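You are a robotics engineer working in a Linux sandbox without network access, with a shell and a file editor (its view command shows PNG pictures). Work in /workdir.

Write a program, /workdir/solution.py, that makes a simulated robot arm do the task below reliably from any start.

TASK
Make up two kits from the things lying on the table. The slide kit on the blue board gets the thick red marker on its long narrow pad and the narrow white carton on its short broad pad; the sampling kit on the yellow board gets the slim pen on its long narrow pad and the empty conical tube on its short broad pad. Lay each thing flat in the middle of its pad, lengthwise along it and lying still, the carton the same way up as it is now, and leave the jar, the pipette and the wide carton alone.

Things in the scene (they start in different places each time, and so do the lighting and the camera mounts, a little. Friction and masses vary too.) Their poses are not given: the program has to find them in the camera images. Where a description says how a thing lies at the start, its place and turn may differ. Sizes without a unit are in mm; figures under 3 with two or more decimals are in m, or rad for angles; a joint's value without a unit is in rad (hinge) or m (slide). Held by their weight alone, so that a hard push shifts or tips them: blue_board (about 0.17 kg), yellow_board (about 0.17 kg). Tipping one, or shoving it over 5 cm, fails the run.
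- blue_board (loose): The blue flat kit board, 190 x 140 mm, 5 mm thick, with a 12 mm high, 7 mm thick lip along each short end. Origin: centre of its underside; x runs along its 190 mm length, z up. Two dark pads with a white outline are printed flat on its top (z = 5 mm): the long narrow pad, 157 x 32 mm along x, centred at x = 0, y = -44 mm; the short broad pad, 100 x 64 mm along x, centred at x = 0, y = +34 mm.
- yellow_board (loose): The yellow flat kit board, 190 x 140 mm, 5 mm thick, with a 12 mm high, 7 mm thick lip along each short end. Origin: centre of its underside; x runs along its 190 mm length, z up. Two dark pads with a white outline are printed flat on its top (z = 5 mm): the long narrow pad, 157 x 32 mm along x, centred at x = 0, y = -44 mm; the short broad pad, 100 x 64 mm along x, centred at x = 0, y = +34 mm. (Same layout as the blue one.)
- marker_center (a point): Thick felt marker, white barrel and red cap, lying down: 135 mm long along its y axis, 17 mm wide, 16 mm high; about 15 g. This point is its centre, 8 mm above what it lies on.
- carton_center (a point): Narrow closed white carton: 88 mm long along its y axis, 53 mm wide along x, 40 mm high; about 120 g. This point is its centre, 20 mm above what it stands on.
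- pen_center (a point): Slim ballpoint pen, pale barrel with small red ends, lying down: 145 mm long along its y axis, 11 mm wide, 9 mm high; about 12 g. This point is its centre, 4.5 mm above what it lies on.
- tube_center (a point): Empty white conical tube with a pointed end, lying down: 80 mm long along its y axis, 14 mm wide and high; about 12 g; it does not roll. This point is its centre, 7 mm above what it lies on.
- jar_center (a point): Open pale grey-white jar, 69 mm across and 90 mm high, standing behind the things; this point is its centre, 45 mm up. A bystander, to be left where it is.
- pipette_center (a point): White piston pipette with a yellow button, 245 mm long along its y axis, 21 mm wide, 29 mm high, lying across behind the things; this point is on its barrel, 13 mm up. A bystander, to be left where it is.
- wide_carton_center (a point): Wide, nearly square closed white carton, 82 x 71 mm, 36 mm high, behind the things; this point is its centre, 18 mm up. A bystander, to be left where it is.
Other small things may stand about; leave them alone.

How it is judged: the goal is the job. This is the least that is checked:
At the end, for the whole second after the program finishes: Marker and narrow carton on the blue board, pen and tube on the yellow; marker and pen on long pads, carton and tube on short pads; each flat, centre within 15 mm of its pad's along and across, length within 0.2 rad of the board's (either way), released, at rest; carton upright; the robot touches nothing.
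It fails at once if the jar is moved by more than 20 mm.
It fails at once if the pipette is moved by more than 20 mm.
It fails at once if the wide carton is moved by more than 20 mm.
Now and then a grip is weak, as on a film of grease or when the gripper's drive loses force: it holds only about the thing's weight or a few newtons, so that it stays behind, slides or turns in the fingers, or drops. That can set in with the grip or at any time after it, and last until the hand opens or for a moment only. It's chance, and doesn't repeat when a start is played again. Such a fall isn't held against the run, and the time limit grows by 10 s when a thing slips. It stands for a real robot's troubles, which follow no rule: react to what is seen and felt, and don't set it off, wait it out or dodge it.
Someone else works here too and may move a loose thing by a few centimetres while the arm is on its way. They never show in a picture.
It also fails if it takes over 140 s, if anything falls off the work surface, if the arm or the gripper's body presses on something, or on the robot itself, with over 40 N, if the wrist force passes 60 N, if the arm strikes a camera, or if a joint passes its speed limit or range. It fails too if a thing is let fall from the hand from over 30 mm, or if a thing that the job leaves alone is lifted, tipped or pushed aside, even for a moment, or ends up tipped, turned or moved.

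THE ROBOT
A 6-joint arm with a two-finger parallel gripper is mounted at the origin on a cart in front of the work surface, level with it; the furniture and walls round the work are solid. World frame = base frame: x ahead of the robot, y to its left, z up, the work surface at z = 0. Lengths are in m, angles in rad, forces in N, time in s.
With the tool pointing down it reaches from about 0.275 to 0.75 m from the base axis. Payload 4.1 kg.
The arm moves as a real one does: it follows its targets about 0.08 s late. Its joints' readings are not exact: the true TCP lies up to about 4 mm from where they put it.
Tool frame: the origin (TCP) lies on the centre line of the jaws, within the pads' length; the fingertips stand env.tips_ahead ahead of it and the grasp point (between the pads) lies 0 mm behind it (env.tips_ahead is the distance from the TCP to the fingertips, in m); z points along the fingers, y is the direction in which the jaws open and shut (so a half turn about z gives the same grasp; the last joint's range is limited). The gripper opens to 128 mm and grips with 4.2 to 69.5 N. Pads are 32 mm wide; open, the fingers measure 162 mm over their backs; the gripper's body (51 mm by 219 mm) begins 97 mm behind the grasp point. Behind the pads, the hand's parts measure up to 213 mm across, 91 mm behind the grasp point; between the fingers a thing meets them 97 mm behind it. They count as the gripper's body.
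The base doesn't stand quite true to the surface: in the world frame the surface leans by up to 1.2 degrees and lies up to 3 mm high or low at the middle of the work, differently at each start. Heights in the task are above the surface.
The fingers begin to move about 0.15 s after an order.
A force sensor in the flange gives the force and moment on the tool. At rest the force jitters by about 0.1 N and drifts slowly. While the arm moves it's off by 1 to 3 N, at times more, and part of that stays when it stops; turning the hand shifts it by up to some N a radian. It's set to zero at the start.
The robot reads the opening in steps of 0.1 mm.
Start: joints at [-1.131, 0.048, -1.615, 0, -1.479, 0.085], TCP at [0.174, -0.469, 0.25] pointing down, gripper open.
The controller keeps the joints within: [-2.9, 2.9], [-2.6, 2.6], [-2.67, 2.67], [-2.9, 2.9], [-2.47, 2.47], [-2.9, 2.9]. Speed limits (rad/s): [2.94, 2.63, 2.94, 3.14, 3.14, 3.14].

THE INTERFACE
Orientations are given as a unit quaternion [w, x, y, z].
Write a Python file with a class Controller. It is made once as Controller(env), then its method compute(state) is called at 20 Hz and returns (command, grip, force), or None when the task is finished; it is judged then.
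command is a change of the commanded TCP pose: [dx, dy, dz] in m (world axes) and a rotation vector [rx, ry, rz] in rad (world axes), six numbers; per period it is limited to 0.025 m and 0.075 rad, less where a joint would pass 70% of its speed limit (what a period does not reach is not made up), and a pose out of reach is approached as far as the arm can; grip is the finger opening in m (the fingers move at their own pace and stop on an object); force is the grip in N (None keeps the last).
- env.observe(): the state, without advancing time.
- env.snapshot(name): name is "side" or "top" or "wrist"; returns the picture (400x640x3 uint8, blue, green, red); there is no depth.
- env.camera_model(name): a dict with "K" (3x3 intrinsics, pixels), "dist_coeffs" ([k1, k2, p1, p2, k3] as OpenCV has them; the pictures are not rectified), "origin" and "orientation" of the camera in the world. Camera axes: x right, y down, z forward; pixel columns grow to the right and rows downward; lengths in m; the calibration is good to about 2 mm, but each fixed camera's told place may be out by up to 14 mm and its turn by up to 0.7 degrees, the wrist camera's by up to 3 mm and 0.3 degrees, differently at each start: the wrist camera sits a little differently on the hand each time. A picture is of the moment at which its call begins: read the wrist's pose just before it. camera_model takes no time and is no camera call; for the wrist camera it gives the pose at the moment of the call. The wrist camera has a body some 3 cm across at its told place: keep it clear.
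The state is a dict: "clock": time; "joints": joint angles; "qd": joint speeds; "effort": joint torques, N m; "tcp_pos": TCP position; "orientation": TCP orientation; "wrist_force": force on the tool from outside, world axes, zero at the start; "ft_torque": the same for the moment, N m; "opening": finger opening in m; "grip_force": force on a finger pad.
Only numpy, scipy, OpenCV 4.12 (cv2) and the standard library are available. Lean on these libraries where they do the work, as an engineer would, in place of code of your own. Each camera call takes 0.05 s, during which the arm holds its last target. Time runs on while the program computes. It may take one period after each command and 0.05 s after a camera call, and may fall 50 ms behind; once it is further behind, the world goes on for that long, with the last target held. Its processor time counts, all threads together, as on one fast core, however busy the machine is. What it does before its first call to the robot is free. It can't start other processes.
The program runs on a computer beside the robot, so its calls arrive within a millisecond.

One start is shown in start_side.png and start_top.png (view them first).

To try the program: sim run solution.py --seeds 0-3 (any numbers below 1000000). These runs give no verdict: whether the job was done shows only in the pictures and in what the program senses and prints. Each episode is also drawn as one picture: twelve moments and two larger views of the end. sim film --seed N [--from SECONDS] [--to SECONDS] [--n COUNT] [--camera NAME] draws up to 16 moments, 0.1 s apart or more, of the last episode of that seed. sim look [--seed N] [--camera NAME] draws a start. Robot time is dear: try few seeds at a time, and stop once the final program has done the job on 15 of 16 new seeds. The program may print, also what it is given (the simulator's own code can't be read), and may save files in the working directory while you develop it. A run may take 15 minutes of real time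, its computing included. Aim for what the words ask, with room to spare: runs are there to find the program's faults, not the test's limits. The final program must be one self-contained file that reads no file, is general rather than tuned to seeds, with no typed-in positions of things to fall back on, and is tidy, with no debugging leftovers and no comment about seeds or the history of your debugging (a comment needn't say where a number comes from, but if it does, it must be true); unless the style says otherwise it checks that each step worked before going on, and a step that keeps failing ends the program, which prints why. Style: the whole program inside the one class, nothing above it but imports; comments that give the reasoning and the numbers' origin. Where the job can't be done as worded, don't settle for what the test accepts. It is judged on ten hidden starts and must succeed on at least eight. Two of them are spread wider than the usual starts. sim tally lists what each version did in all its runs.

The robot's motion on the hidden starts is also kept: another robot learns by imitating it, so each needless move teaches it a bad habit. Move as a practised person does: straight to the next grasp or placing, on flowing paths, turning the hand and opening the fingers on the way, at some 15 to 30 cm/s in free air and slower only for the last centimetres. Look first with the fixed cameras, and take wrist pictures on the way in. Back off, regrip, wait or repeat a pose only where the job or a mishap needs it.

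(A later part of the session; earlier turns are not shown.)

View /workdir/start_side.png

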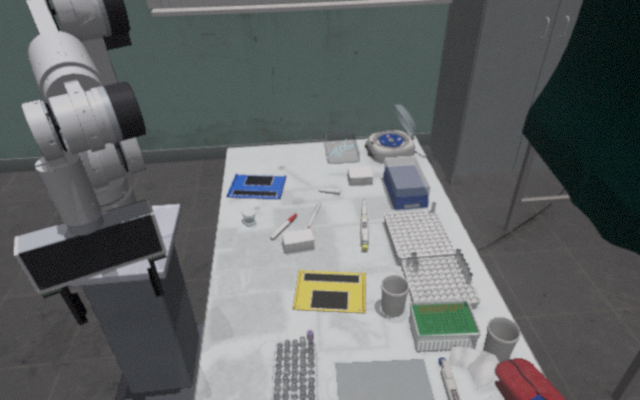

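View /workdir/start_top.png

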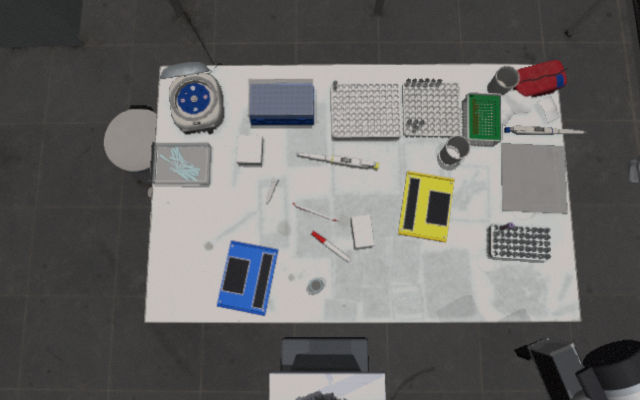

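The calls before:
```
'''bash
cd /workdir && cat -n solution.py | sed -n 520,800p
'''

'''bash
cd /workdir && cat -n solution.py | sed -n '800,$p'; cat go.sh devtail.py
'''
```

```text
   520	        dark = (cv2.morphologyEx(light, cv2.MORPH_BLACKHAT, np.ones((23, 23), np.uint8)) > .2).astype(np.uint8)
   521	        dark &= self.zone(.32, .78, .45)[2] & ~self.area_map(self.outline(k, p, .035) for k, p in found.items())
   522	        dark = cv2.dilate(cv2.morphologyEx(dark, cv2.MORPH_OPEN, np.ones((4, 4), np.uint8)), np.ones((7, 7), np.uint8))
   523	        self.clutter = np.argwhere(dark[::2, ::2])[:, ::-1] * 2 * self.CELL + self.AREA - self.AREA_HALF
   524	
   525	    def rough_error(self, point):
   526	        """What to add to a place from the fixed cameras: the mean of the errors found so far,
   527	        the nearest counting most. An error far from the rest is a thing that was moved."""
   528	        if not self.errors:
   529	            return np.zeros(3)
   530	        errors = np.array(list(self.errors.values()))
   531	        usual = np.linalg.norm(errors - np.median(errors, axis=0), axis=1) < .012
   532	        apart = np.array([np.linalg.norm(self.rough[k][:2] - point[:2]) for k in self.errors])
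   533	        return np.r_[np.average(errors, axis=0, weights=(usual + .001) / (apart ** 2 + .01)), 0]
   534	
   535	    # ------------------------------------------------------------------ heights
   536	
   537	    @staticmethod
   538	    def basis(point, by_camera=0.):
   539	        """The table as the arm feels it: a plane, a slight cone from the joints' errors,
   540	        and an offset shared by all heights that come from the wrist camera."""
   541	        return np.array([1, point[0] - .55, point[1], np.hypot(*point[:2]) - .55, by_camera])
   542	
   543	    def table(self, point):
   544	        """The table's height at a point and its standard deviation, by weighted least squares."""
   545	        information = np.diag(np.array([.003, .012, .012, .004, .0005]) ** -2.)  # the task's 3 mm and 1.2 degrees
   546	        weighted = np.zeros(5)
   547	        for row, value, sigma in self.heights.values():
   548	            information += np.outer(row, row) / sigma ** 2
   549	            weighted += row * value / sigma ** 2
   550	        gain = np.linalg.solve(information, self.basis(point))
   551	        return gain @ weighted, np.sqrt(gain @ self.basis(point))
   552	
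   553	    def board_under(self, points):
   554	        return next((b for b in self.BOARDS if self.distance(points, b).min() < 0), None)
   555	
   556	    def floor(self, point):
   557	        """Height of the table, or of the board, at a point."""
   558	        return self.table(point)[0] + self.BOARD_TOP * bool(self.board_under(point[:2]))
   559	
   560	    # ------------------------------------------------------------------ wrist camera
   561	
   562	    def calibrate_mount(self):
   563	        """Correct the wrist camera's place from where the wide-open fingertips appear."""
   564	        view = self.picture("wrist")
   565	        light, tops, edges = np.exp(view.cues["light"]), [], []
   566	        for column, inward in ((135, 1), (428, -1)):  # a column through each dark fingertip
   567	            strip = light[212:245, column - 3:column + 4].mean(1)
   568	            tops.append(213 + np.argmax(strip[:-2] / strip[2:]))
   569	            rows = map_coordinates(light, np.meshgrid(tops[-1] + np.arange(5, 48), column + inward * np.arange(-4, 36),
   570	                                                      indexing="ij"), order=1)
   571	            across = []
   572	            for row in rows:
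   573	                dark = row[:3].mean()
   574	                j = np.clip(np.argmax(row > 1.15 * dark + 25), 3, len(row) - 4)
   575	                across.append(j - 1.5 - np.clip((row[j - 2:j + 3] - dark) / max(row[j + 2] - dark, 1), 0, 1).sum())
   576	            edges.append(column + inward * np.array(across))
   577	        # On average over many mountings, the tips' midpoint is at pixel (285.4, 228.4) and their
   578	        # inner edges are 276.9 pixels apart; by the camera's told pose they are 0.205 m from it.
   579	        usual = .205 * np.array([285.4, 228.4, 1])
   580	        now = .205 * 276.9 / np.mean(edges[1] - edges[0]) * np.array([np.mean(edges), np.mean(tops), 1])
   581	        shift = np.linalg.solve(view.K, usual - now)
   582	        if np.abs(shift).max() < .005:  # more than the mount can be out means a bad measurement
   583	            self.mount = shift
   584	
   585	    def fit_board(self, kind, view, pose):
   586	        """Fit the edges of the two dark pads. Their known size also gives the board's height."""
   587	        points, normals = [], []
   588	        for length, width, y in (self.LONG_PAD, self.SHORT_PAD):
   589	            half = np.array([length, width]) / 2 - .002  # the white outline takes 2 mm
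   590	            for normal in np.array([[1., 0], [-1, 0], [0, 1], [0, -1]]):
   591	                run = half @ np.abs(normal[::-1]) - .003
   592	                for t in np.linspace(-run, run, int(run / .003) + 1):
   593	                    points.append(normal * half + normal[::-1] * t + [0, y])
   594	                    normals.append(normal)
   595	        points, normals = np.array(points), np.array(normals)
   596	        z = self.table(pose)[0] + self.BOARD_TOP
   597	        probes = self.to_world(pose, points[:, None] + normals[:, None] * np.linspace(-.004, .004, 41)[:, None])
   598	        pixels = self.project(view, np.dstack([probes, np.full(probes.shape[:2], z)]))
   599	        light, seen = (map_coordinates(layer, pixels.transpose(2, 0, 1)[::-1], order=1)
   600	                       for layer in (view.cues["light"], view.seen))
   601	        rise = np.diff(np.exp(light)).clip(0)
   602	        window = np.abs(np.arange(40) - rise.argmax(1)[:, None]) <= 6
   603	        at = (rise * window) @ (np.arange(40) + .5) / ((rise * window).sum(1) + 1e-6) / 40
   604	        good = (seen.min(1) > .9) & (np.ptp(np.where(window, light[:, 1:], light[:, 1:].mean(1)[:, None]), axis=1) > .4)
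   605	        if good.sum() < 25:
   606	            return pose
   607	        rays = self.rays(view, (pixels[:, 0] + at[:, None] * (pixels[:, -1] - pixels[:, 0]))[good])
   608	        points, normals = points[good], normals[good]
   609	
   610	        def misfit(p):
   611	            """p: pose, height, the two slopes, and how far blur shifts every edge outward."""
   612	            up = np.array([-p[4], -p[5], 1])
   613	            hits = view.origin + rays * ((np.r_[p[:2], p[3]] - view.origin) @ up / (rays @ up))[:, None]
   614	            off = (((hits[:, :2] - p[:2]) @ self.turn(p[2]) - points) * normals).sum(1) - p[6]
   615	            return np.r_[off / .0002, p[4:6] / .015, p[6] / .0002]
   616	        fit = least_squares(misfit, np.r_[pose, z, 0, 0, 0], loss="soft_l1", x_scale="jac", max_nfev=12)
   617	        if (np.abs(fit.fun) < 2).sum() < max(25, .6 * good.sum()):
   618	            return pose
   619	        sigma = np.sqrt(np.diag(np.linalg.pinv(fit.jac.T @ fit.jac)))
   620	        if sigma[:2].max() > .001 or np.linalg.norm(fit.x[:2] - pose[:2]) > .008:
   621	            return pose
   622	        # Calibrated against fingertip touches: the table is 2 mm higher than this fit puts it.
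   623	        values = fit.x[3:6] + [.002 - self.BOARD_TOP, 0, 0]
   624	        rows = self.basis(fit.x, 1.), np.array([0, 1., 0, 0, 0]), np.array([0, 0, 1., 0, 0])
   625	        for i, (row, value, least) in enumerate(zip(rows, values, (.0005, .005, .005))):
   626	            # A picture is no better than the arm's pose; the sharpest one so far is kept.
   627	            doubt = np.hypot(2 * sigma[3 + i], least * (view.origin[2] - z) / .27)
   628	            if doubt < self.heights.get((kind, i), (0, 0, np.inf))[2]:
   629	                self.heights[kind, i] = row, value, doubt
   630	        return fit.x[:3]
   631	
   632	    def lying(self):
   633	        """Everything that is not in the hand."""
   634	        return [k for k in self.pose if not (self.held and k == self.held[0])]
   635	
   636	    def visible(self, kind, view):
   637	        """The share of a thing, at its believed place, that a camera sees."""
   638	        points = self.spots(self.pose[kind], *self.SIZE[kind][:2])
   639	        z = self.table(self.pose[kind])[0] + self.SIZE[kind][2]
   640	        pixels = self.project(view, np.c_[points, np.full(len(points), z)])
   641	        return map_coordinates(view.seen, pixels.T[::-1], order=0).mean()
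   642	
   643	    def sight(self, kind, view, half=.055, spread=.45, doubt=0.):
   644	        """Look for a thing round its believed place in a wrist picture, and believe what is found.
   645	        `doubt` raises the score that is asked of it, for a passing glance."""
   646	        guess, view = self.pose[kind], SimpleNamespace(**vars(view))
   647	        view.seen = view.seen.copy()
   648	        others = [k for k in self.lying() if k != kind and k not in self.BOARDS]
   649	        if kind in self.BOARDS:
   650	            for other in others:  # what lies on a board says nothing about it
   651	                z = self.floor(self.pose[other])
   652	                self.hide(view, self.outline(other, self.pose[other], .003), z, z + self.SIZE[other][2])
   653	            score, pose = self.locate(kind, [view], guess[:2], half, guess[2], spread, self.table(guess)[0])
   654	        else:  # one white thing is not to be taken for another
   655	            free = 1 - self.area_map(self.outline(k, self.pose[k], .002) for k in others)
   656	            score, pose = self.locate(kind, [view], guess[:2], half, guess[2], spread, self.floor(guess), free)
   657	        if score < self.SIGHTED[kind] + doubt:
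   658	            # With an end behind the hand a long thing scores low, but can be seen not to have moved.
   659	            off = np.abs((pose - guess)[:2] @ self.turn(guess[2]))
   660	            if not (kind in ("pen", "marker") and kind in self.sighted and score > .6 * self.SIGHTED[kind]
   661	                    and self.visible(kind, view) < .97 and (off < [.012, .005]).all() and abs(self.wrap(pose[2] - guess[2])) < .1):
   662	                return False
   663	            pose = guess
   664	        elif kind in self.BOARDS:
   665	            if abs(self.wrap(pose[2] - guess[2], 2 * np.pi)) > 1:  # nobody turns it round: a false match
   666	                return False
   667	            pose = self.fit_board(kind, view, pose)
   668	            for thing in self.KIT:  # what lies on a board goes with it
   669	                if self.board_under(self.pose[thing][:2]) == kind:
   670	                    local = (self.pose[thing] - guess)[:2] @ self.turn(guess[2])
   671	                    self.pose[thing] = np.r_[self.to_world(pose, local), self.pose[thing][2] + pose[2] - guess[2]]
   672	        if kind not in self.sighted:
   673	            self.errors[kind] = pose[:2] - self.rough[kind][:2]
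   674	        self.pose[kind], self.sighted[kind] = pose, self.state["clock"]
   675	        self.unseen.discard(kind)
   676	        for other in self.pose.keys() - self.sighted.keys():
   677	            self.pose[other] = self.rough[other] + self.rough_error(self.rough[other])
   678	        return True
   679	
   680	    def worth_seeing(self, target, left):
   681	        """What a wrist picture taken now should be searched for; nothing if it is not worth taking.
   682	        `left` is how far the hand still has to go."""
   683	        camera, now = self.wrist_camera(), self.state["clock"]
   684	        others = [k for k in self.lying() if k != target and k in self.SIGHTED
   685	                  and now - self.sighted.get(k, -np.inf) > 1.5
   686	                  and self.visible(k, camera) > (.75 if k in self.BOARDS else .97)]
   687	        others.sort(key=lambda k: np.linalg.norm(self.pose[k][:2] - self.pose[target][:2]))
   688	        if target in self.BOARDS:  # from right above, the load hides much of it
   689	            enough = .2 if left < .02 else .4
   690	        else:
   691	            enough = .7 if left < .02 else .97
   692	        if left < .15 and self.visible(target, camera) > enough:
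   693	            return [target] + others[:2]  # its neighbours decide the grip
   694	        # On the way, the boards give the table's height and the fixed cameras' errors.
   695	        return [k for k in others if k in self.BOARDS and k not in self.sighted]
   696	
   697	    # ------------------------------------------------------------------ motion
   698	
   699	    def hand(self, state=None):
   700	        """The hand's measured x, y, z and yaw. It always points straight down."""
   701	        state = state or self.state
   702	        x_axis = Rotation.from_quat(state["orientation"], scalar_first=True).apply([1, 0, 0])
   703	        yaw = np.arctan2(x_axis[1], x_axis[0])
   704	        by_joints = state["joints"][0] - state["joints"][5]  # tells which turn it is on
   705	        return np.r_[state["tcp_pos"], by_joints + self.wrap(yaw - by_joints, 2 * np.pi)]
   706	
   707	    def halt(self, pose):
   708	        self.path = deque([pose.copy()] * 4, 4)  # its running mean rounds off every change of speed
   709	        self.wanted = deque([pose.copy()] * 6, 6)
   710	        self.velocity = np.zeros(4)
   711	
   712	    def step(self, goal, slow_below=-np.inf, slow=TOUCH_SPEED, across=1., lead=0.):
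   713	        """One period's motion toward the goal. Below `slow_below` the hand sinks at `slow`.
   714	        `across` scales the level speed, and `lead` sends the target that many periods ahead."""
   715	        def braking(distance, accel, end=0.):
   716	            return np.sqrt(2 * accel * max(distance, 0) + (accel * .06 + end) ** 2) - accel * .06
   717	
   718	        dt, arm = self.PERIOD, .2  # a turn is paced like a move at this radius: up to 1.2 rad/s
   719	        paused = self.env.observe()["clock"] - self.last_step > 1.5 * dt and self.velocity.any()
   720	        for _ in range(1 + paused):  # make up for the period that a picture took
   721	            here = self.path[-1]
   722	            d = goal - here
   723	            level = max(np.linalg.norm(d[:2]), arm * abs(d[3]), 1e-9)
   724	            want = d / level * min(self.SPEED * across, braking(level, .75 * self.ACCEL), level / dt)
   725	            want[2] = np.sign(d[2]) * min(.2, braking(abs(d[2]), .75 * self.LIFT_ACCEL), abs(d[2]) / dt)
   726	            want[2] = max(want[2], -braking(here[2] - slow_below, .6 * self.LIFT_ACCEL, slow))
   727	            change = want - self.velocity
   728	            change[[0, 1, 3]] /= max(max(np.linalg.norm(change[:2]), arm * abs(change[3])) / (self.ACCEL * dt), 1)
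   729	            change[2] = np.clip(change[2], -self.LIFT_ACCEL * dt, self.LIFT_ACCEL * dt)
   730	            self.velocity = self.velocity + change
   731	            self.path.append(here + self.velocity * dt)
   732	            self.wanted.append(np.mean(self.path, axis=0))
   733	        # The arm settles on its target by itself. An error that stays at a standstill means
   734	        # that it dropped part of a command, as it does at the end of its reach.
   735	        error = self.wanted[-1] - self.hand()
   736	        closing = self.opening == 0 and not self.held
   737	        if np.abs(self.wanted[-1] - self.wanted[0]).max() < .0005 and not closing:
   738	            self.trim = (self.trim + .1 * (error - error.clip(-.0007, .0007))).clip(-.03, .03)
   739	        move = self.wanted[-1] + lead * (self.wanted[-1] - self.wanted[-2]) + self.trim - self.sent
   740	        # Keep within a period's limits, the last joint's 70 % too, so that nothing is dropped.
   741	        swing = (here[0] * move[1] - here[1] * move[0]) / (here[:2] @ here[:2])
   742	        move /= max(1, np.linalg.norm(move[:3]) / .025, abs(move[3]) / .075, abs(move[3] - swing) / .095)
   743	        self.sent = self.sent + move
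   744	        self.last_step = self.env.observe()["clock"]
   745	        self.fz.append(self.state["wrist_force"][2])
   746	        yield np.r_[move[:3], 0, 0, move[3]], self.opening, self.force
   747	        if self.slipped():
   748	            raise self.Mishap(f"the {self.held[0]} slipped out of the fingers")
   749	        # A grip that fails before the thing is off the table is simply taken again.
   750	        if self.held and self.state["grip_force"] < .6 * self.force and (
   751	                np.linalg.norm(self.hand()[:3] - self.held[1].where) < .004):
   752	            raise self.Mishap(f"the grip on the {self.held[0]} is weak")
   753	
   754	    def slipped(self):
   755	        """Have the fingers shut too far to be holding the thing? Settling in them takes only a few mm."""
   756	        return self.held and self.state["opening"] < .6 * self.SIZE[self.held[0]][1]
   757	
   758	    def pressed(self):
   759	        """Has something begun to push the hand up? Moving alone changes the reading by up to 3 N."""
   760	        return self.state["wrist_force"][2] - np.median(self.fz) > 4.5
   761	
   762	    def arrived(self, goal, within):
   763	        error = goal - self.hand()
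   764	        return (np.linalg.norm(error[:2]) < 2 * within + .001 and abs(error[2]) < within
   765	                and abs(error[3]) < .02 + 5 * within)
   766	
   767	    def move_to(self, goal, within=.004):
   768	        for _ in range(120):
   769	            if self.arrived(goal, within):
   770	                return
   771	            yield from self.step(goal)
   772	        raise self.Failure("the arm does not reach its goal")
   773	
   774	    def clear_height(self, start, end, radius):
   775	        """Height of the tallest thing within a radius of a straight path."""
   776	        line = np.linspace(start[:2], end[:2], 40)
   777	        tall = [self.SIZE[k][2] for k in self.lying() if self.distance(line, k).min() < radius]
   778	        if len(self.clutter) and np.linalg.norm(line[:, None] - self.clutter, axis=2).min() < radius:
   779	            tall.append(.05)  # about the height of the small glass
   780	        return max(tall, default=0.)
   781	
   782	    def swoop(self, target, plan):
   783	        """Rise, cross and come down in one motion, steered by wrist pictures of the target.
   784	
   785	        plan() gives the present goal, the height from which contact is possible and the speed
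   786	        from there on, or no goal to call it off. Returns True if a touch stopped the hand,
   787	        False if it arrived and None if it was called off."""
   788	        start, began = self.path[-1].copy(), self.state["clock"]
   789	        goal, slow_below, slow = plan()
   790	        hang = self.env.tips_ahead + (self.held[1].tips if self.held else 0)  # the lowest point under the TCP
   791	        radius = .095 if self.held else .07
   792	        base = max(self.table(start)[0], self.table(goal)[0]) + hang
   793	        top = .015 if target in self.BOARDS else self.SIZE[target][2]
   794	        cruise = base + max(.07, top + .05, self.clear_height(start, goal, radius) + .025)
   795	        # The level motion starts once the hand is above whatever stands round it.
   796	        leave = self.table(start)[0] + hang + max(.02, self.clear_height(start, start, radius + .04))
   797	        leave = min(leave, cruise - .015)
   798	        span = max(np.linalg.norm(goal[:2] - start[:2]) - .05, .01)
   799	        misses, waited, away, wanted, last_look = 0, 0, False, [], False
   800	        while self.state["clock"] - began < 14:
```

```text
   800	        while self.state["clock"] - began < 14:
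   801	            if wanted:
   802	                view = self.picture("wrist")
   803	                for kind in wanted:
   804	                    if kind != target:
   805	                        self.sight(kind, view, .035, .3, doubt=.15)
   806	                    elif self.sight(kind, view, spread=np.pi / 2 if misses or kind in self.disturbed else .45):
   807	                        misses = 0
   808	                    else:
   809	                        misses += left < .05  # from afar the view may just be a poor one
   810	                goal, slow_below, slow = plan()
   811	                if goal is None:
   812	                    return None
   813	            here, hand, now = self.path[-1], self.hand(), self.state["clock"]
   814	            left = np.linalg.norm(goal[:2] - here[:2]) + .07 * abs(goal[3] - here[3])
   815	            gate = self.table(goal)[0] + hang + top + .02  # down to here the hand is clear of the target
   816	            # Pictures on the way in, and a last one while there is still room to stop: things get moved.
   817	            due = now - self.last_picture > (.15 if here[2] < gate + .02 and not last_look else .39)
   818	            wanted = due and here[2] > gate and self.worth_seeing(target, left)
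   819	            last_look = here[2] < gate + .02 and left < .005 and (last_look or bool(wanted))
   820	            # A funnel: the last of the level motion blends into the descent.
   821	            slide = max(start[2] - cruise, 0) * np.clip((left - .05) / span, 0, 1)
   822	            z = min(cruise + slide, goal[2] + .6 * np.sqrt(max(left - .003, 0)))
   823	            blind = misses or self.sighted.get(target, -np.inf) <= began
   824	            if blind:
   825	                z = max(z, cruise + .015 * misses + .003 * waited)  # stay up; more is seen from higher
   826	                waited += left < .003
   827	                if misses > 2 or waited > 30:
   828	                    raise self.Lost(f"the wrist camera does not find the {target}")
   829	            if not self.held and hand[2] > min(leave + .005, gate):
   830	                self.opening = self.next_opening  # once clear of what was just set down
   831	            away = away or here[2] > leave or left < .003
   832	            # Running half a period ahead before a picture evens out the pause that it makes.
   833	            yield from self.step(np.r_[goal[:2], z, goal[3]], slow_below, slow, float(away), .5 * bool(wanted))
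   834	            if self.velocity[2] <= 0 and hand[2] < gate + .02 and self.pressed():
   835	                self.halt(self.hand() + [0, 0, .0006 if self.held else .0012, 0])
   836	                return True
   837	            if not blind and self.arrived(goal, .0007 if slow == self.TOUCH_SPEED and target != "carton" else .002):
   838	                return False
   839	        raise self.Mishap(f"the arm does not reach the {target}")
   840	
   841	    def wrist_yaw(self, yaw, point, *near):
   842	        """Of the two hand yaws for a line, the one that turns least and spares the last joint."""
   843	        bearing = np.arctan2(point[1], point[0])
   844	        first = bearing + self.wrap(yaw - bearing)
   845	        options = [y for y in (first, first - np.pi, first + np.pi) if abs(y - bearing) < 2.2]
   846	        return min(options, key=lambda y: sum(abs(y - n) for n in near))
   847	
   848	    # ------------------------------------------------------------------ the job
   849	
   850	    def pad(self, kind):
   851	        board, (_, _, y) = self.KIT[kind]
   852	        return np.r_[self.to_world(self.pose[board], [0, y]), self.pose[board][2]]
   853	
   854	    def on_pad(self, kind):
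   855	        """Seen within two thirds of the allowed 15 mm and 0.2 rad, which leaves room for measuring."""
   856	        pad, pose = self.pad(kind), self.pose[kind]
   857	        return (kind not in self.unseen and np.abs((pose - pad)[:2] @ self.turn(pad[2])).max() < .01
   858	                and abs(self.wrap(pose[2] - pad[2])) < .13)
   859	
   860	    def choose_grasp(self, kind, gone=(), keep=None):
   861	        """The grip that leaves the fingers the most room, both round the thing and to its neighbours."""
   862	        pose = self.pose[kind]
   863	        near = [k for k in self.lying() if k not in (kind, *gone) and self.distance(pose[:2], k) < .12]
   864	        lips = [np.r_[self.to_world(self.pose[k], [x, 0]), self.pose[k][2]]
   865	                for k in near if k in self.BOARDS for x in (.0915, -.0915)]
   866	        clutter = self.clutter + self.rough_error(pose)[:2]
   867	        clutter = clutter[np.linalg.norm(clutter - pose[:2], axis=1) < .11]
   868	        # Off-centre only as far as both halves of the grooved pads stay on the thing's even part.
   869	        shifts = {"carton": .012, "tube": .008}.get(kind, .03) * np.array([0, .5, -.5, 1, -1])
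   870	        options = [(s, 0.) for s in shifts] + [(0., np.pi / 2)] * (kind == "carton")
   871	        best = None
   872	        for shift, twist in options:
   873	            width = self.SIZE[kind][0 if twist else 1]
   874	            centre = np.r_[self.to_world(pose, [shift, 0]), pose[2] + twist]
   875	            for margin in (.015, .010, .006, .004):
   876	                outer = width + 2 * (margin + self.FINGER[1])
   877	                swept = self.spots(centre, self.FINGER[0], outer)
   878	                gaps = [(self.gap(clutter, centre, self.FINGER[0], outer).min(initial=.02), 0.)]
   879	                gaps += [(self.gap(swept, lip, .007, .14).min(), .012) for lip in lips]
   880	                for k in near:
   881	                    if k not in self.BOARDS:
   882	                        gaps.append((self.distance(swept, k).min(), self.SIZE[k][2]))
   883	                    elif self.distance(pose[:2], k) > 0 and kind != "carton":
   884	                        # At a pinch a fingertip can stop on a board's flat edge and still grip.
   885	                        gaps.append((max(self.distance(swept, k).min(), 0), self.BOARD_TOP))
   886	                room = min(gaps)[0]
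   887	                worth = min(room - .002, margin) + .1 * (margin + room) - .12 * abs(shift) - .005 * bool(twist)
   888	                worth += .002 * (keep is not None and keep.choice == (shift, twist, margin))
   889	                if best is None or worth > best.worth:
   890	                    best = SimpleNamespace(worth=worth, choice=(shift, twist, margin), centre=centre, twist=twist,
   891	                                           width=width, margin=margin, opening=width + 2 * margin, swept=swept,
   892	                                           graze=max((h for g, h in gaps if g < .002), default=0.))
   893	            if best.worth > .018:  # nothing is near: the plain grip is the best
   894	                break
   895	        return best
   896	
   897	    def choose_order(self):
   898	        """The order that travels least and frees hemmed-in things beforehand."""
   899	        room = {}
   900	
   901	        def cost(order):
   902	            here, total = self.hand()[:2], 0.
   903	            for i, kind in enumerate(order):
   904	                key = kind, frozenset(order[:i])
   905	                if key not in room:
   906	                    room[key] = self.choose_grasp(*key).worth
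   907	                total += np.linalg.norm(self.pose[kind][:2] - here) + 40 * max(.011 - room[key], 0)
   908	                here = self.pad(kind)[:2]
   909	            # At the start the table's height is unknown, which matters least to the carton,
   910	            # and so are the fixed cameras' errors, which matter most to the faint tube.
   911	            return total + {"carton": 0, "tube": 1}.get(order[0], .25)
   912	        return min(permutations(self.KIT), key=cost)
   913	
   914	    def pick(self, kind):
   915	        """Come down on a thing and grip it. Leaves the hand empty if it proves to be on its pad."""
   916	        grasp, yaw = None, self.hand()[3]
   917	
   918	        def plan():
   919	            nonlocal grasp, yaw
   920	            if grasp and self.on_pad(kind):
   921	                return None, None, None
   922	            first, grasp = grasp is None, self.choose_grasp(kind, keep=grasp)
   923	            # Turn as little as can be, counting the turn from here to the pad.
   924	            near = (yaw, self.wrist_yaw(self.pad(kind)[2] + grasp.twist, self.pad(kind), yaw)) if first else (yaw,)
   925	            yaw = self.wrist_yaw(grasp.centre[2], grasp.centre, *near)
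   926	            table, sigma = self.table(grasp.centre)
   927	            usual, highest = self.TIPS[kind]
   928	            # The less sure the height, the lower the aim: it is better to feel the table than to miss.
   929	            sigma = max(sigma, .002) if kind in self.disturbed else sigma
   930	            z = self.floor(grasp.centre) + min(usual, highest - 2.2 * sigma)
   931	            slow_below = max(self.floor(grasp.centre), table + grasp.graze) + 2.5 * sigma + .0005
   932	            self.next_opening = grasp.opening
   933	            ahead = self.env.tips_ahead
   934	            return np.r_[grasp.centre[:2], z + ahead, yaw], slow_below + ahead, self.TOUCH_SPEED
   935	
   936	        touched = yield from self.swoop(kind, plan)
   937	        if touched is None:
   938	            return
   939	        floor = self.floor(grasp.centre)
   940	        if touched:
   941	            tips, (table, sigma) = self.hand()[2] - self.env.tips_ahead, self.table(grasp.centre)
   942	            by_board = min(self.distance(grasp.swept, b).min() for b in self.BOARDS) < .004
   943	            if tips - table > max(3 * sigma, .003) + .001 + self.BOARD_TOP * by_board:
   944	                raise self.Mishap(f"the fingers came down on something beside the {kind}")
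   945	            if not by_board:
   946	                self.heights["touch", kind] = self.basis(grasp.centre), tips, .0004
   947	                floor = tips
   948	        rest = self.path[-1].copy()
   949	        self.opening, self.force = 0., self.GRIP[kind]
   950	        still = 0  # periods for which the fingers have not moved, once they have started
   951	        for _ in range(24):
   952	            before = self.state["opening"]
   953	            yield from self.step(rest)
   954	            still = (still + 1) * (before - .0004 < self.state["opening"] < grasp.opening - .004)
   955	            if still > (self.state["grip_force"] < .6 * self.force):
   956	                break
   957	        if abs(self.state["opening"] - grasp.width) > (.004 if kind != "carton" else .006):
   958	            raise self.Lost(f"the fingers closed to {1000 * self.state['opening']:.0f} mm, which is not the {kind}")
   959	        grasp.tips = rest[2] - self.env.tips_ahead - floor
   960	        grasp.where, grasp.table = rest[:3], self.table(grasp.centre)[0]
   961	        grasp.along = (rest[:2] - self.pose[kind][:2]) @ self.turn(rest[3])[:, 0]
   962	        self.held = kind, grasp
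   963	        self.unseen.add(kind)
   964	        yield from self.slide_free(kind, rest)
   965	
   966	    def slide_free(self, kind, rest):
   967	        """A thin thing can lie under the pipette's raised tip: draw it out lengthwise before lifting."""
   968	        points, axis = self.spots(self.pose[kind], *self.SIZE[kind][:2]), self.turn(self.pose[kind][2])[:, 0]
   969	
   970	        def room(shift):
   971	            return self.distance(points + shift * axis, "pipette").min()
   972	        if kind != "carton" and room(0) < 0:
   973	            shift = next((s for d in np.arange(.005, .15, .005) for s in (d, -d) if room(s) > .006), 0)
   974	            end = rest[:2] + shift * axis
   975	            yield from self.move_to(np.r_[end, rest[2] + self.table(end)[0] - self.table(rest)[0] + .0003, rest[3]], .003)
   976	
   977	    def place(self, kind):
   978	        """Carry the held thing to its pad, set it down, let go, and see that it lies there."""
   979	        grasp, yaw = self.held[1], self.hand()[3]
   980	
   981	        def plan():
   982	            nonlocal yaw
   983	            pad = self.pad(kind)
   984	            yaw = self.wrist_yaw(pad[2] + grasp.twist, pad, yaw)
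   985	            # What has been learnt of the table since the grip also corrects the height of the grip.
   986	            tips = grasp.tips + grasp.table - self.table(grasp.centre)[0]
   987	            z = self.table(pad)[0] + self.BOARD_TOP + self.env.tips_ahead + tips
   988	            xy = self.to_world(np.r_[pad[:2], yaw], [grasp.along, 0])
   989	            # The carton is set down by feel, and so is a thing that may have been gripped askew.
   990	            # Otherwise a thin thing stops just short: the fingertips are hardly above its underside.
   991	            doubt = .006 if kind in self.disturbed else .001 + 2 * self.table(grasp.centre)[1]
   992	            if kind == "carton":
   993	                return np.r_[xy, z - doubt, yaw], z + doubt, .012
   994	            return np.r_[xy, z + .0005, yaw], z + max(doubt, .0025), self.TOUCH_SPEED
   995	
   996	        touched = yield from self.swoop(self.KIT[kind][0], plan)
   997	        rest = self.path[-1].copy()
   998	        if touched and rest[2] - plan()[0][2] > .025:
   999	            raise self.Mishap(f"something is in the way of the {kind}")
  1000	        yield from self.release(.011)
  1001	        # Look as soon as the camera sees past the fingers, and once more from higher up if in doubt.
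  1002	        for height, rise in ((.08, .018), (.115, .065)):
  1003	            while self.hand()[2] < rest[2] + rise:
  1004	                yield from self.step(np.r_[rest[:2], self.table(rest)[0] + height, rest[3]])
  1005	            view = self.picture("wrist")
  1006	            self.sight(self.KIT[kind][0], view, .01, .05)
  1007	            if self.sight(kind, view, .025, .3) and self.on_pad(kind):
  1008	                return
  1009	        raise (self.Lost if kind in self.unseen else self.Mishap)(f"the {kind} does not lie on its pad")
  1010	
  1011	    def release(self, room):
  1012	        """Open the fingers where they are, until each is `room` off the thing."""
  1013	        kind, grasp = self.held
  1014	        rest, width, self.held = self.path[-1].copy(), self.state["opening"], None
  1015	        self.pose[kind] = np.r_[self.to_world(rest[[0, 1, 3]], [-grasp.along, 0]), rest[3] - grasp.twist]
  1016	        self.opening = self.next_opening = width + 2 * room
  1017	        for _ in range(20):
  1018	            yield from self.step(rest)
  1019	            if self.state["opening"] > width + .004:
  1020	                return
  1021	        raise self.Failure("the fingers do not open")
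  1022	
  1023	    def recover(self, kind, mishap):
  1024	        """After a mishap: free the hand if need be, and get a new belief of where the thing is."""
  1025	        hand, lost = self.hand(), isinstance(mishap, self.Lost)
  1026	        if self.held:
  1027	            grasp = self.held[1]
  1028	            if self.slipped():
  1029	                # It stayed behind, or it fell about where the hand is and may have bounced away.
  1030	                self.held = None
  1031	                if np.linalg.norm(hand[:2] - grasp.where[:2]) > .01:
  1032	                    self.pose[kind], lost = np.r_[hand[:2], hand[3] - grasp.twist], True
  1033	            elif np.linalg.norm(hand[:3] - grasp.where) < .005:
  1034	                self.halt(np.r_[grasp.where, hand[3]])
  1035	                yield from self.release(grasp.margin)
  1036	            else:
  1037	                # Still held aloft: it is the board that has to be found again.
  1038	                yield from self.find(self.KIT[kind][0])
  1039	                return
  1040	        if kind in self.sighted:
  1041	            self.disturbed.add(kind)
  1042	        if self.opening == 0:
  1043	            # Come to a stop while the fingers open and whatever fell comes to rest.
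  1044	            self.opening = self.next_opening = max(self.state["opening"], self.SIZE[kind][1]) + .016
  1045	            stop = self.path[-1] + .18 * self.velocity * [1, 1, self.velocity[2] > 0, 1]
  1046	            for _ in range(8):
  1047	                yield from self.step(stop)
  1048	        if lost:
  1049	            yield from self.find(kind)
  1050	
  1051	    def find(self, kind):
  1052	        """Look from above the thing's last known place, then, standing aside, with the fixed cameras."""
  1053	        here = self.path[-1].copy()
  1054	        table = self.table(here)[0]
  1055	        high = table + .2  # from here the picture takes in 0.15 m all round
  1056	        while self.hand()[2] < table + .07:
  1057	            yield from self.step(np.r_[here[:2], high, here[3]])
  1058	        if not self.held:
  1059	            self.opening = .128  # wide open, the fingers hide least
  1060	        over = self.pose[kind][:2]
  1061	        over = over * np.clip(np.linalg.norm(over), .33, .7) / np.linalg.norm(over)
  1062	        yield from self.move_to(np.r_[over, high, here[3]], .01)
  1063	        if self.sight(kind, self.picture("wrist"), .12, np.pi / 2):
  1064	            return
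  1065	        if kind in self.KIT and kind not in self.sighted:  # the first match was a false one
  1066	            self.next_best(kind)
  1067	            self.pose[kind] = self.rough[kind] + self.rough_error(self.rough[kind])
  1068	            return
  1069	        yield from self.move_to(np.r_[.2, np.copysign(.4, over[1]), .25, np.copysign(.6, over[1])], .01)
  1070	        top, side, boards = self.fixed_views()
  1071	        error = self.rough_error(over)
  1072	        if kind in self.BOARDS:
  1073	            self.pose[kind] = boards[kind][1] + error
  1074	            return
  1075	        others = {k: p - error for k, p in self.pose.items() if k != kind and k not in self.BOARDS}
  1076	        for other, pose in others.items():
  1077	            for view in (top, side):
  1078	                self.hide(view, self.outline(other, pose, .004), 0, self.SIZE[other][2] + self.BOARD_TOP)
  1079	        score, pose = self.locate(kind, [top, side], over, .2, allowed=self.zone(.32, .78, .5, others)[2])
  1080	        if score < self.FAINTEST:
  1081	            raise self.Failure(f"no camera finds the {kind}")
  1082	        self.pose[kind] = pose + error
  1083	
  1084	    def deliver(self, kind):
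  1085	        """Get one thing onto its pad, through whatever mishaps."""
  1086	        mishap = None
  1087	        for _ in range(self.ATTEMPTS):
  1088	            try:
  1089	                if mishap:
  1090	                    yield from self.recover(kind, mishap)
  1091	                if not self.held and not self.on_pad(kind):
  1092	                    yield from self.pick(kind)
  1093	                if self.held:
  1094	                    yield from self.place(kind)
  1095	                return
  1096	            except self.Mishap as error:
  1097	                print(f"{self.state['clock']:.1f} s: {error}")
  1098	                mishap = error
  1099	        raise self.Failure(f"the {kind} failed {self.ATTEMPTS} times, in the end because {mishap}")
  1100	
  1101	    def job(self):
  1102	        try:
  1103	            self.calibrate_mount()
  1104	            self.survey()
  1105	            order = self.choose_order()
  1106	            # A thing that is later seen to be off its pad comes up again.
  1107	            for _ in range(2 * len(order)):
  1108	                kind = next((k for k in order if not self.on_pad(k)), None)
  1109	                if kind is None:
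  1110	                    break
  1111	                yield from self.deliver(kind)
  1112	            else:
  1113	                raise self.Failure("things keep leaving their pads")
  1114	            here = self.path[-1]
  1115	            yield from self.move_to(np.r_[here[:2], max(here[2], self.table(here)[0] + .09), here[3]], .002)
  1116	            print("Both kits are made up.")
  1117	        except self.Failure as failure:
  1118	            print(f"Stopping: {failure}.")
#!/bin/bash
# go.sh seeds [touch]
cd /workdir; (cat solution.py; sed "s/@TOUCH@/${2:-0}/;s/@DROP@/dict(${3})/" devtail.py) > dev.py
sim run dev.py --seeds $1 > o.txt; grep -v -E "^    tag|drawn" o.txt
python3 - <<'P'
import re,os
for s,k in re.findall(r'seed (\d+): .*?tag (\d+)',open('/workdir/o.txt').read(),re.S):
    if os.path.exists(f'/workdir/d/r{k}.pkl'): os.rename(f'/workdir/d/r{k}.pkl',f'/workdir/d/run{s}.pkl')
P

import pickle, time
Base=Controller
class Controller(Base):
    TOUCH=@TOUCH@
    DROP=@DROP@
    def __init__(s,env):
        s.L=dict(pics=[],sights=[],tr=[]); s.tag='%05d'%(env.camera_model('top')['origin'][0]*1e7%1e5); print('tag',s.tag)
        if s.TOUCH: s.TIPS={k:((-.006,h) if k!='carton' else (u,h)) for k,(u,h) in s.TIPS.items()}
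        super().__init__(env)
    def develop(s,v,p):
        super().develop(v,p); v.i=len(s.L['pics'])
        s.L['pics'].append((s.state['clock'],dict(name=v.name,wrist=v.wrist,K=v.K,dist=v.dist,R=v.R,origin=v.origin),p))
    def locate(s,kind,views,*a,**k):
        r=super().locate(kind,views,*a,**k); s.last=r,views[0].seen>0,a; return r
    def fit_board(s,kind,v,p):
        r=super().fit_board(kind,v,p); return r
    def sight(s,kind,v,*a,**k):
        g=s.pose[kind].copy(); t=time.process_time(); vis=s.visible(kind,v); ok=super().sight(kind,v,*a,**k)
        s.L['sights'].append(dict(t=s.state['clock'],i=v.i,kind=kind,ok=ok,guess=g,score=s.last[0][0],raw=s.last[0][1],pose=s.pose[kind].copy(),seen=np.packbits(s.last[1]),args=s.last[2],z=s.floor(g),hand=s.hand(),vis=vis,cpu=time.process_time()-t,h=dict(s.heights)))
        return ok
    def swoop(s,target,plan):
        r=yield from super().swoop(target,plan)
        h=s.hand(); z,sg=s.table(h)
        print(f"{s.state['clock']:.2f} at {target} touched={r} xy={h[:2].round(3)} yaw={h[3]:.2f} tips-table={1e3*(h[2]-.011-z):.2f} sig={1e3*sg:.2f}")
        s.L.setdefault('arr',[]).append((target,r,h,dict(s.heights)))
        return r
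    def place(s,kind):
        print(f"   grip {s.state['opening']*1e3:.1f} F={s.state['grip_force']:.1f} {np.round(s.held[1].choice,3)} worth {s.held[1].worth*1e3:.0f}")
        yield from super().place(kind)
        p=s.pad(kind); print('   placed',kind,((s.pose[kind]-p)[:2]@s.turn(p[2])*1e3).round(1),round(s.wrap(s.pose[kind][2]-p[2]),3))
    def step(s,goal,*a,**k):
        if s.held and s.held[0] in s.DROP and np.linalg.norm(s.hand()[:2]-s.pad(s.held[0])[:2])<s.DROP[s.held[0]] and s.hand()[2]>.04:
            print('   inject drop',s.held[0],s.hand().round(3)); del s.DROP[s.held[0]]; w=s.held[1].width
            s.opening=w+.006
            for i in range(4): yield from Base.step(s,goal,*a,**k)
            s.opening=0.
        yield from Base.step(s,goal,*a,**k)
    def compute(s,st):
        try: r=super().compute(st)
        except Exception:
            import traceback; print(traceback.format_exc()); r=None
        s.L['tr'].append(np.r_[st['clock'],s.hand(st),s.wanted[-1],s.trim,st['wrist_force'],st['opening'],st['grip_force']])
        if r is None:
            s.L['rough']=s.rough; s.L['mount']=s.mount; s.L['clutter']=s.clutter
            pickle.dump(s.L,open(f'/workdir/d/r{s.tag}.pkl','wb'))
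        return r
```

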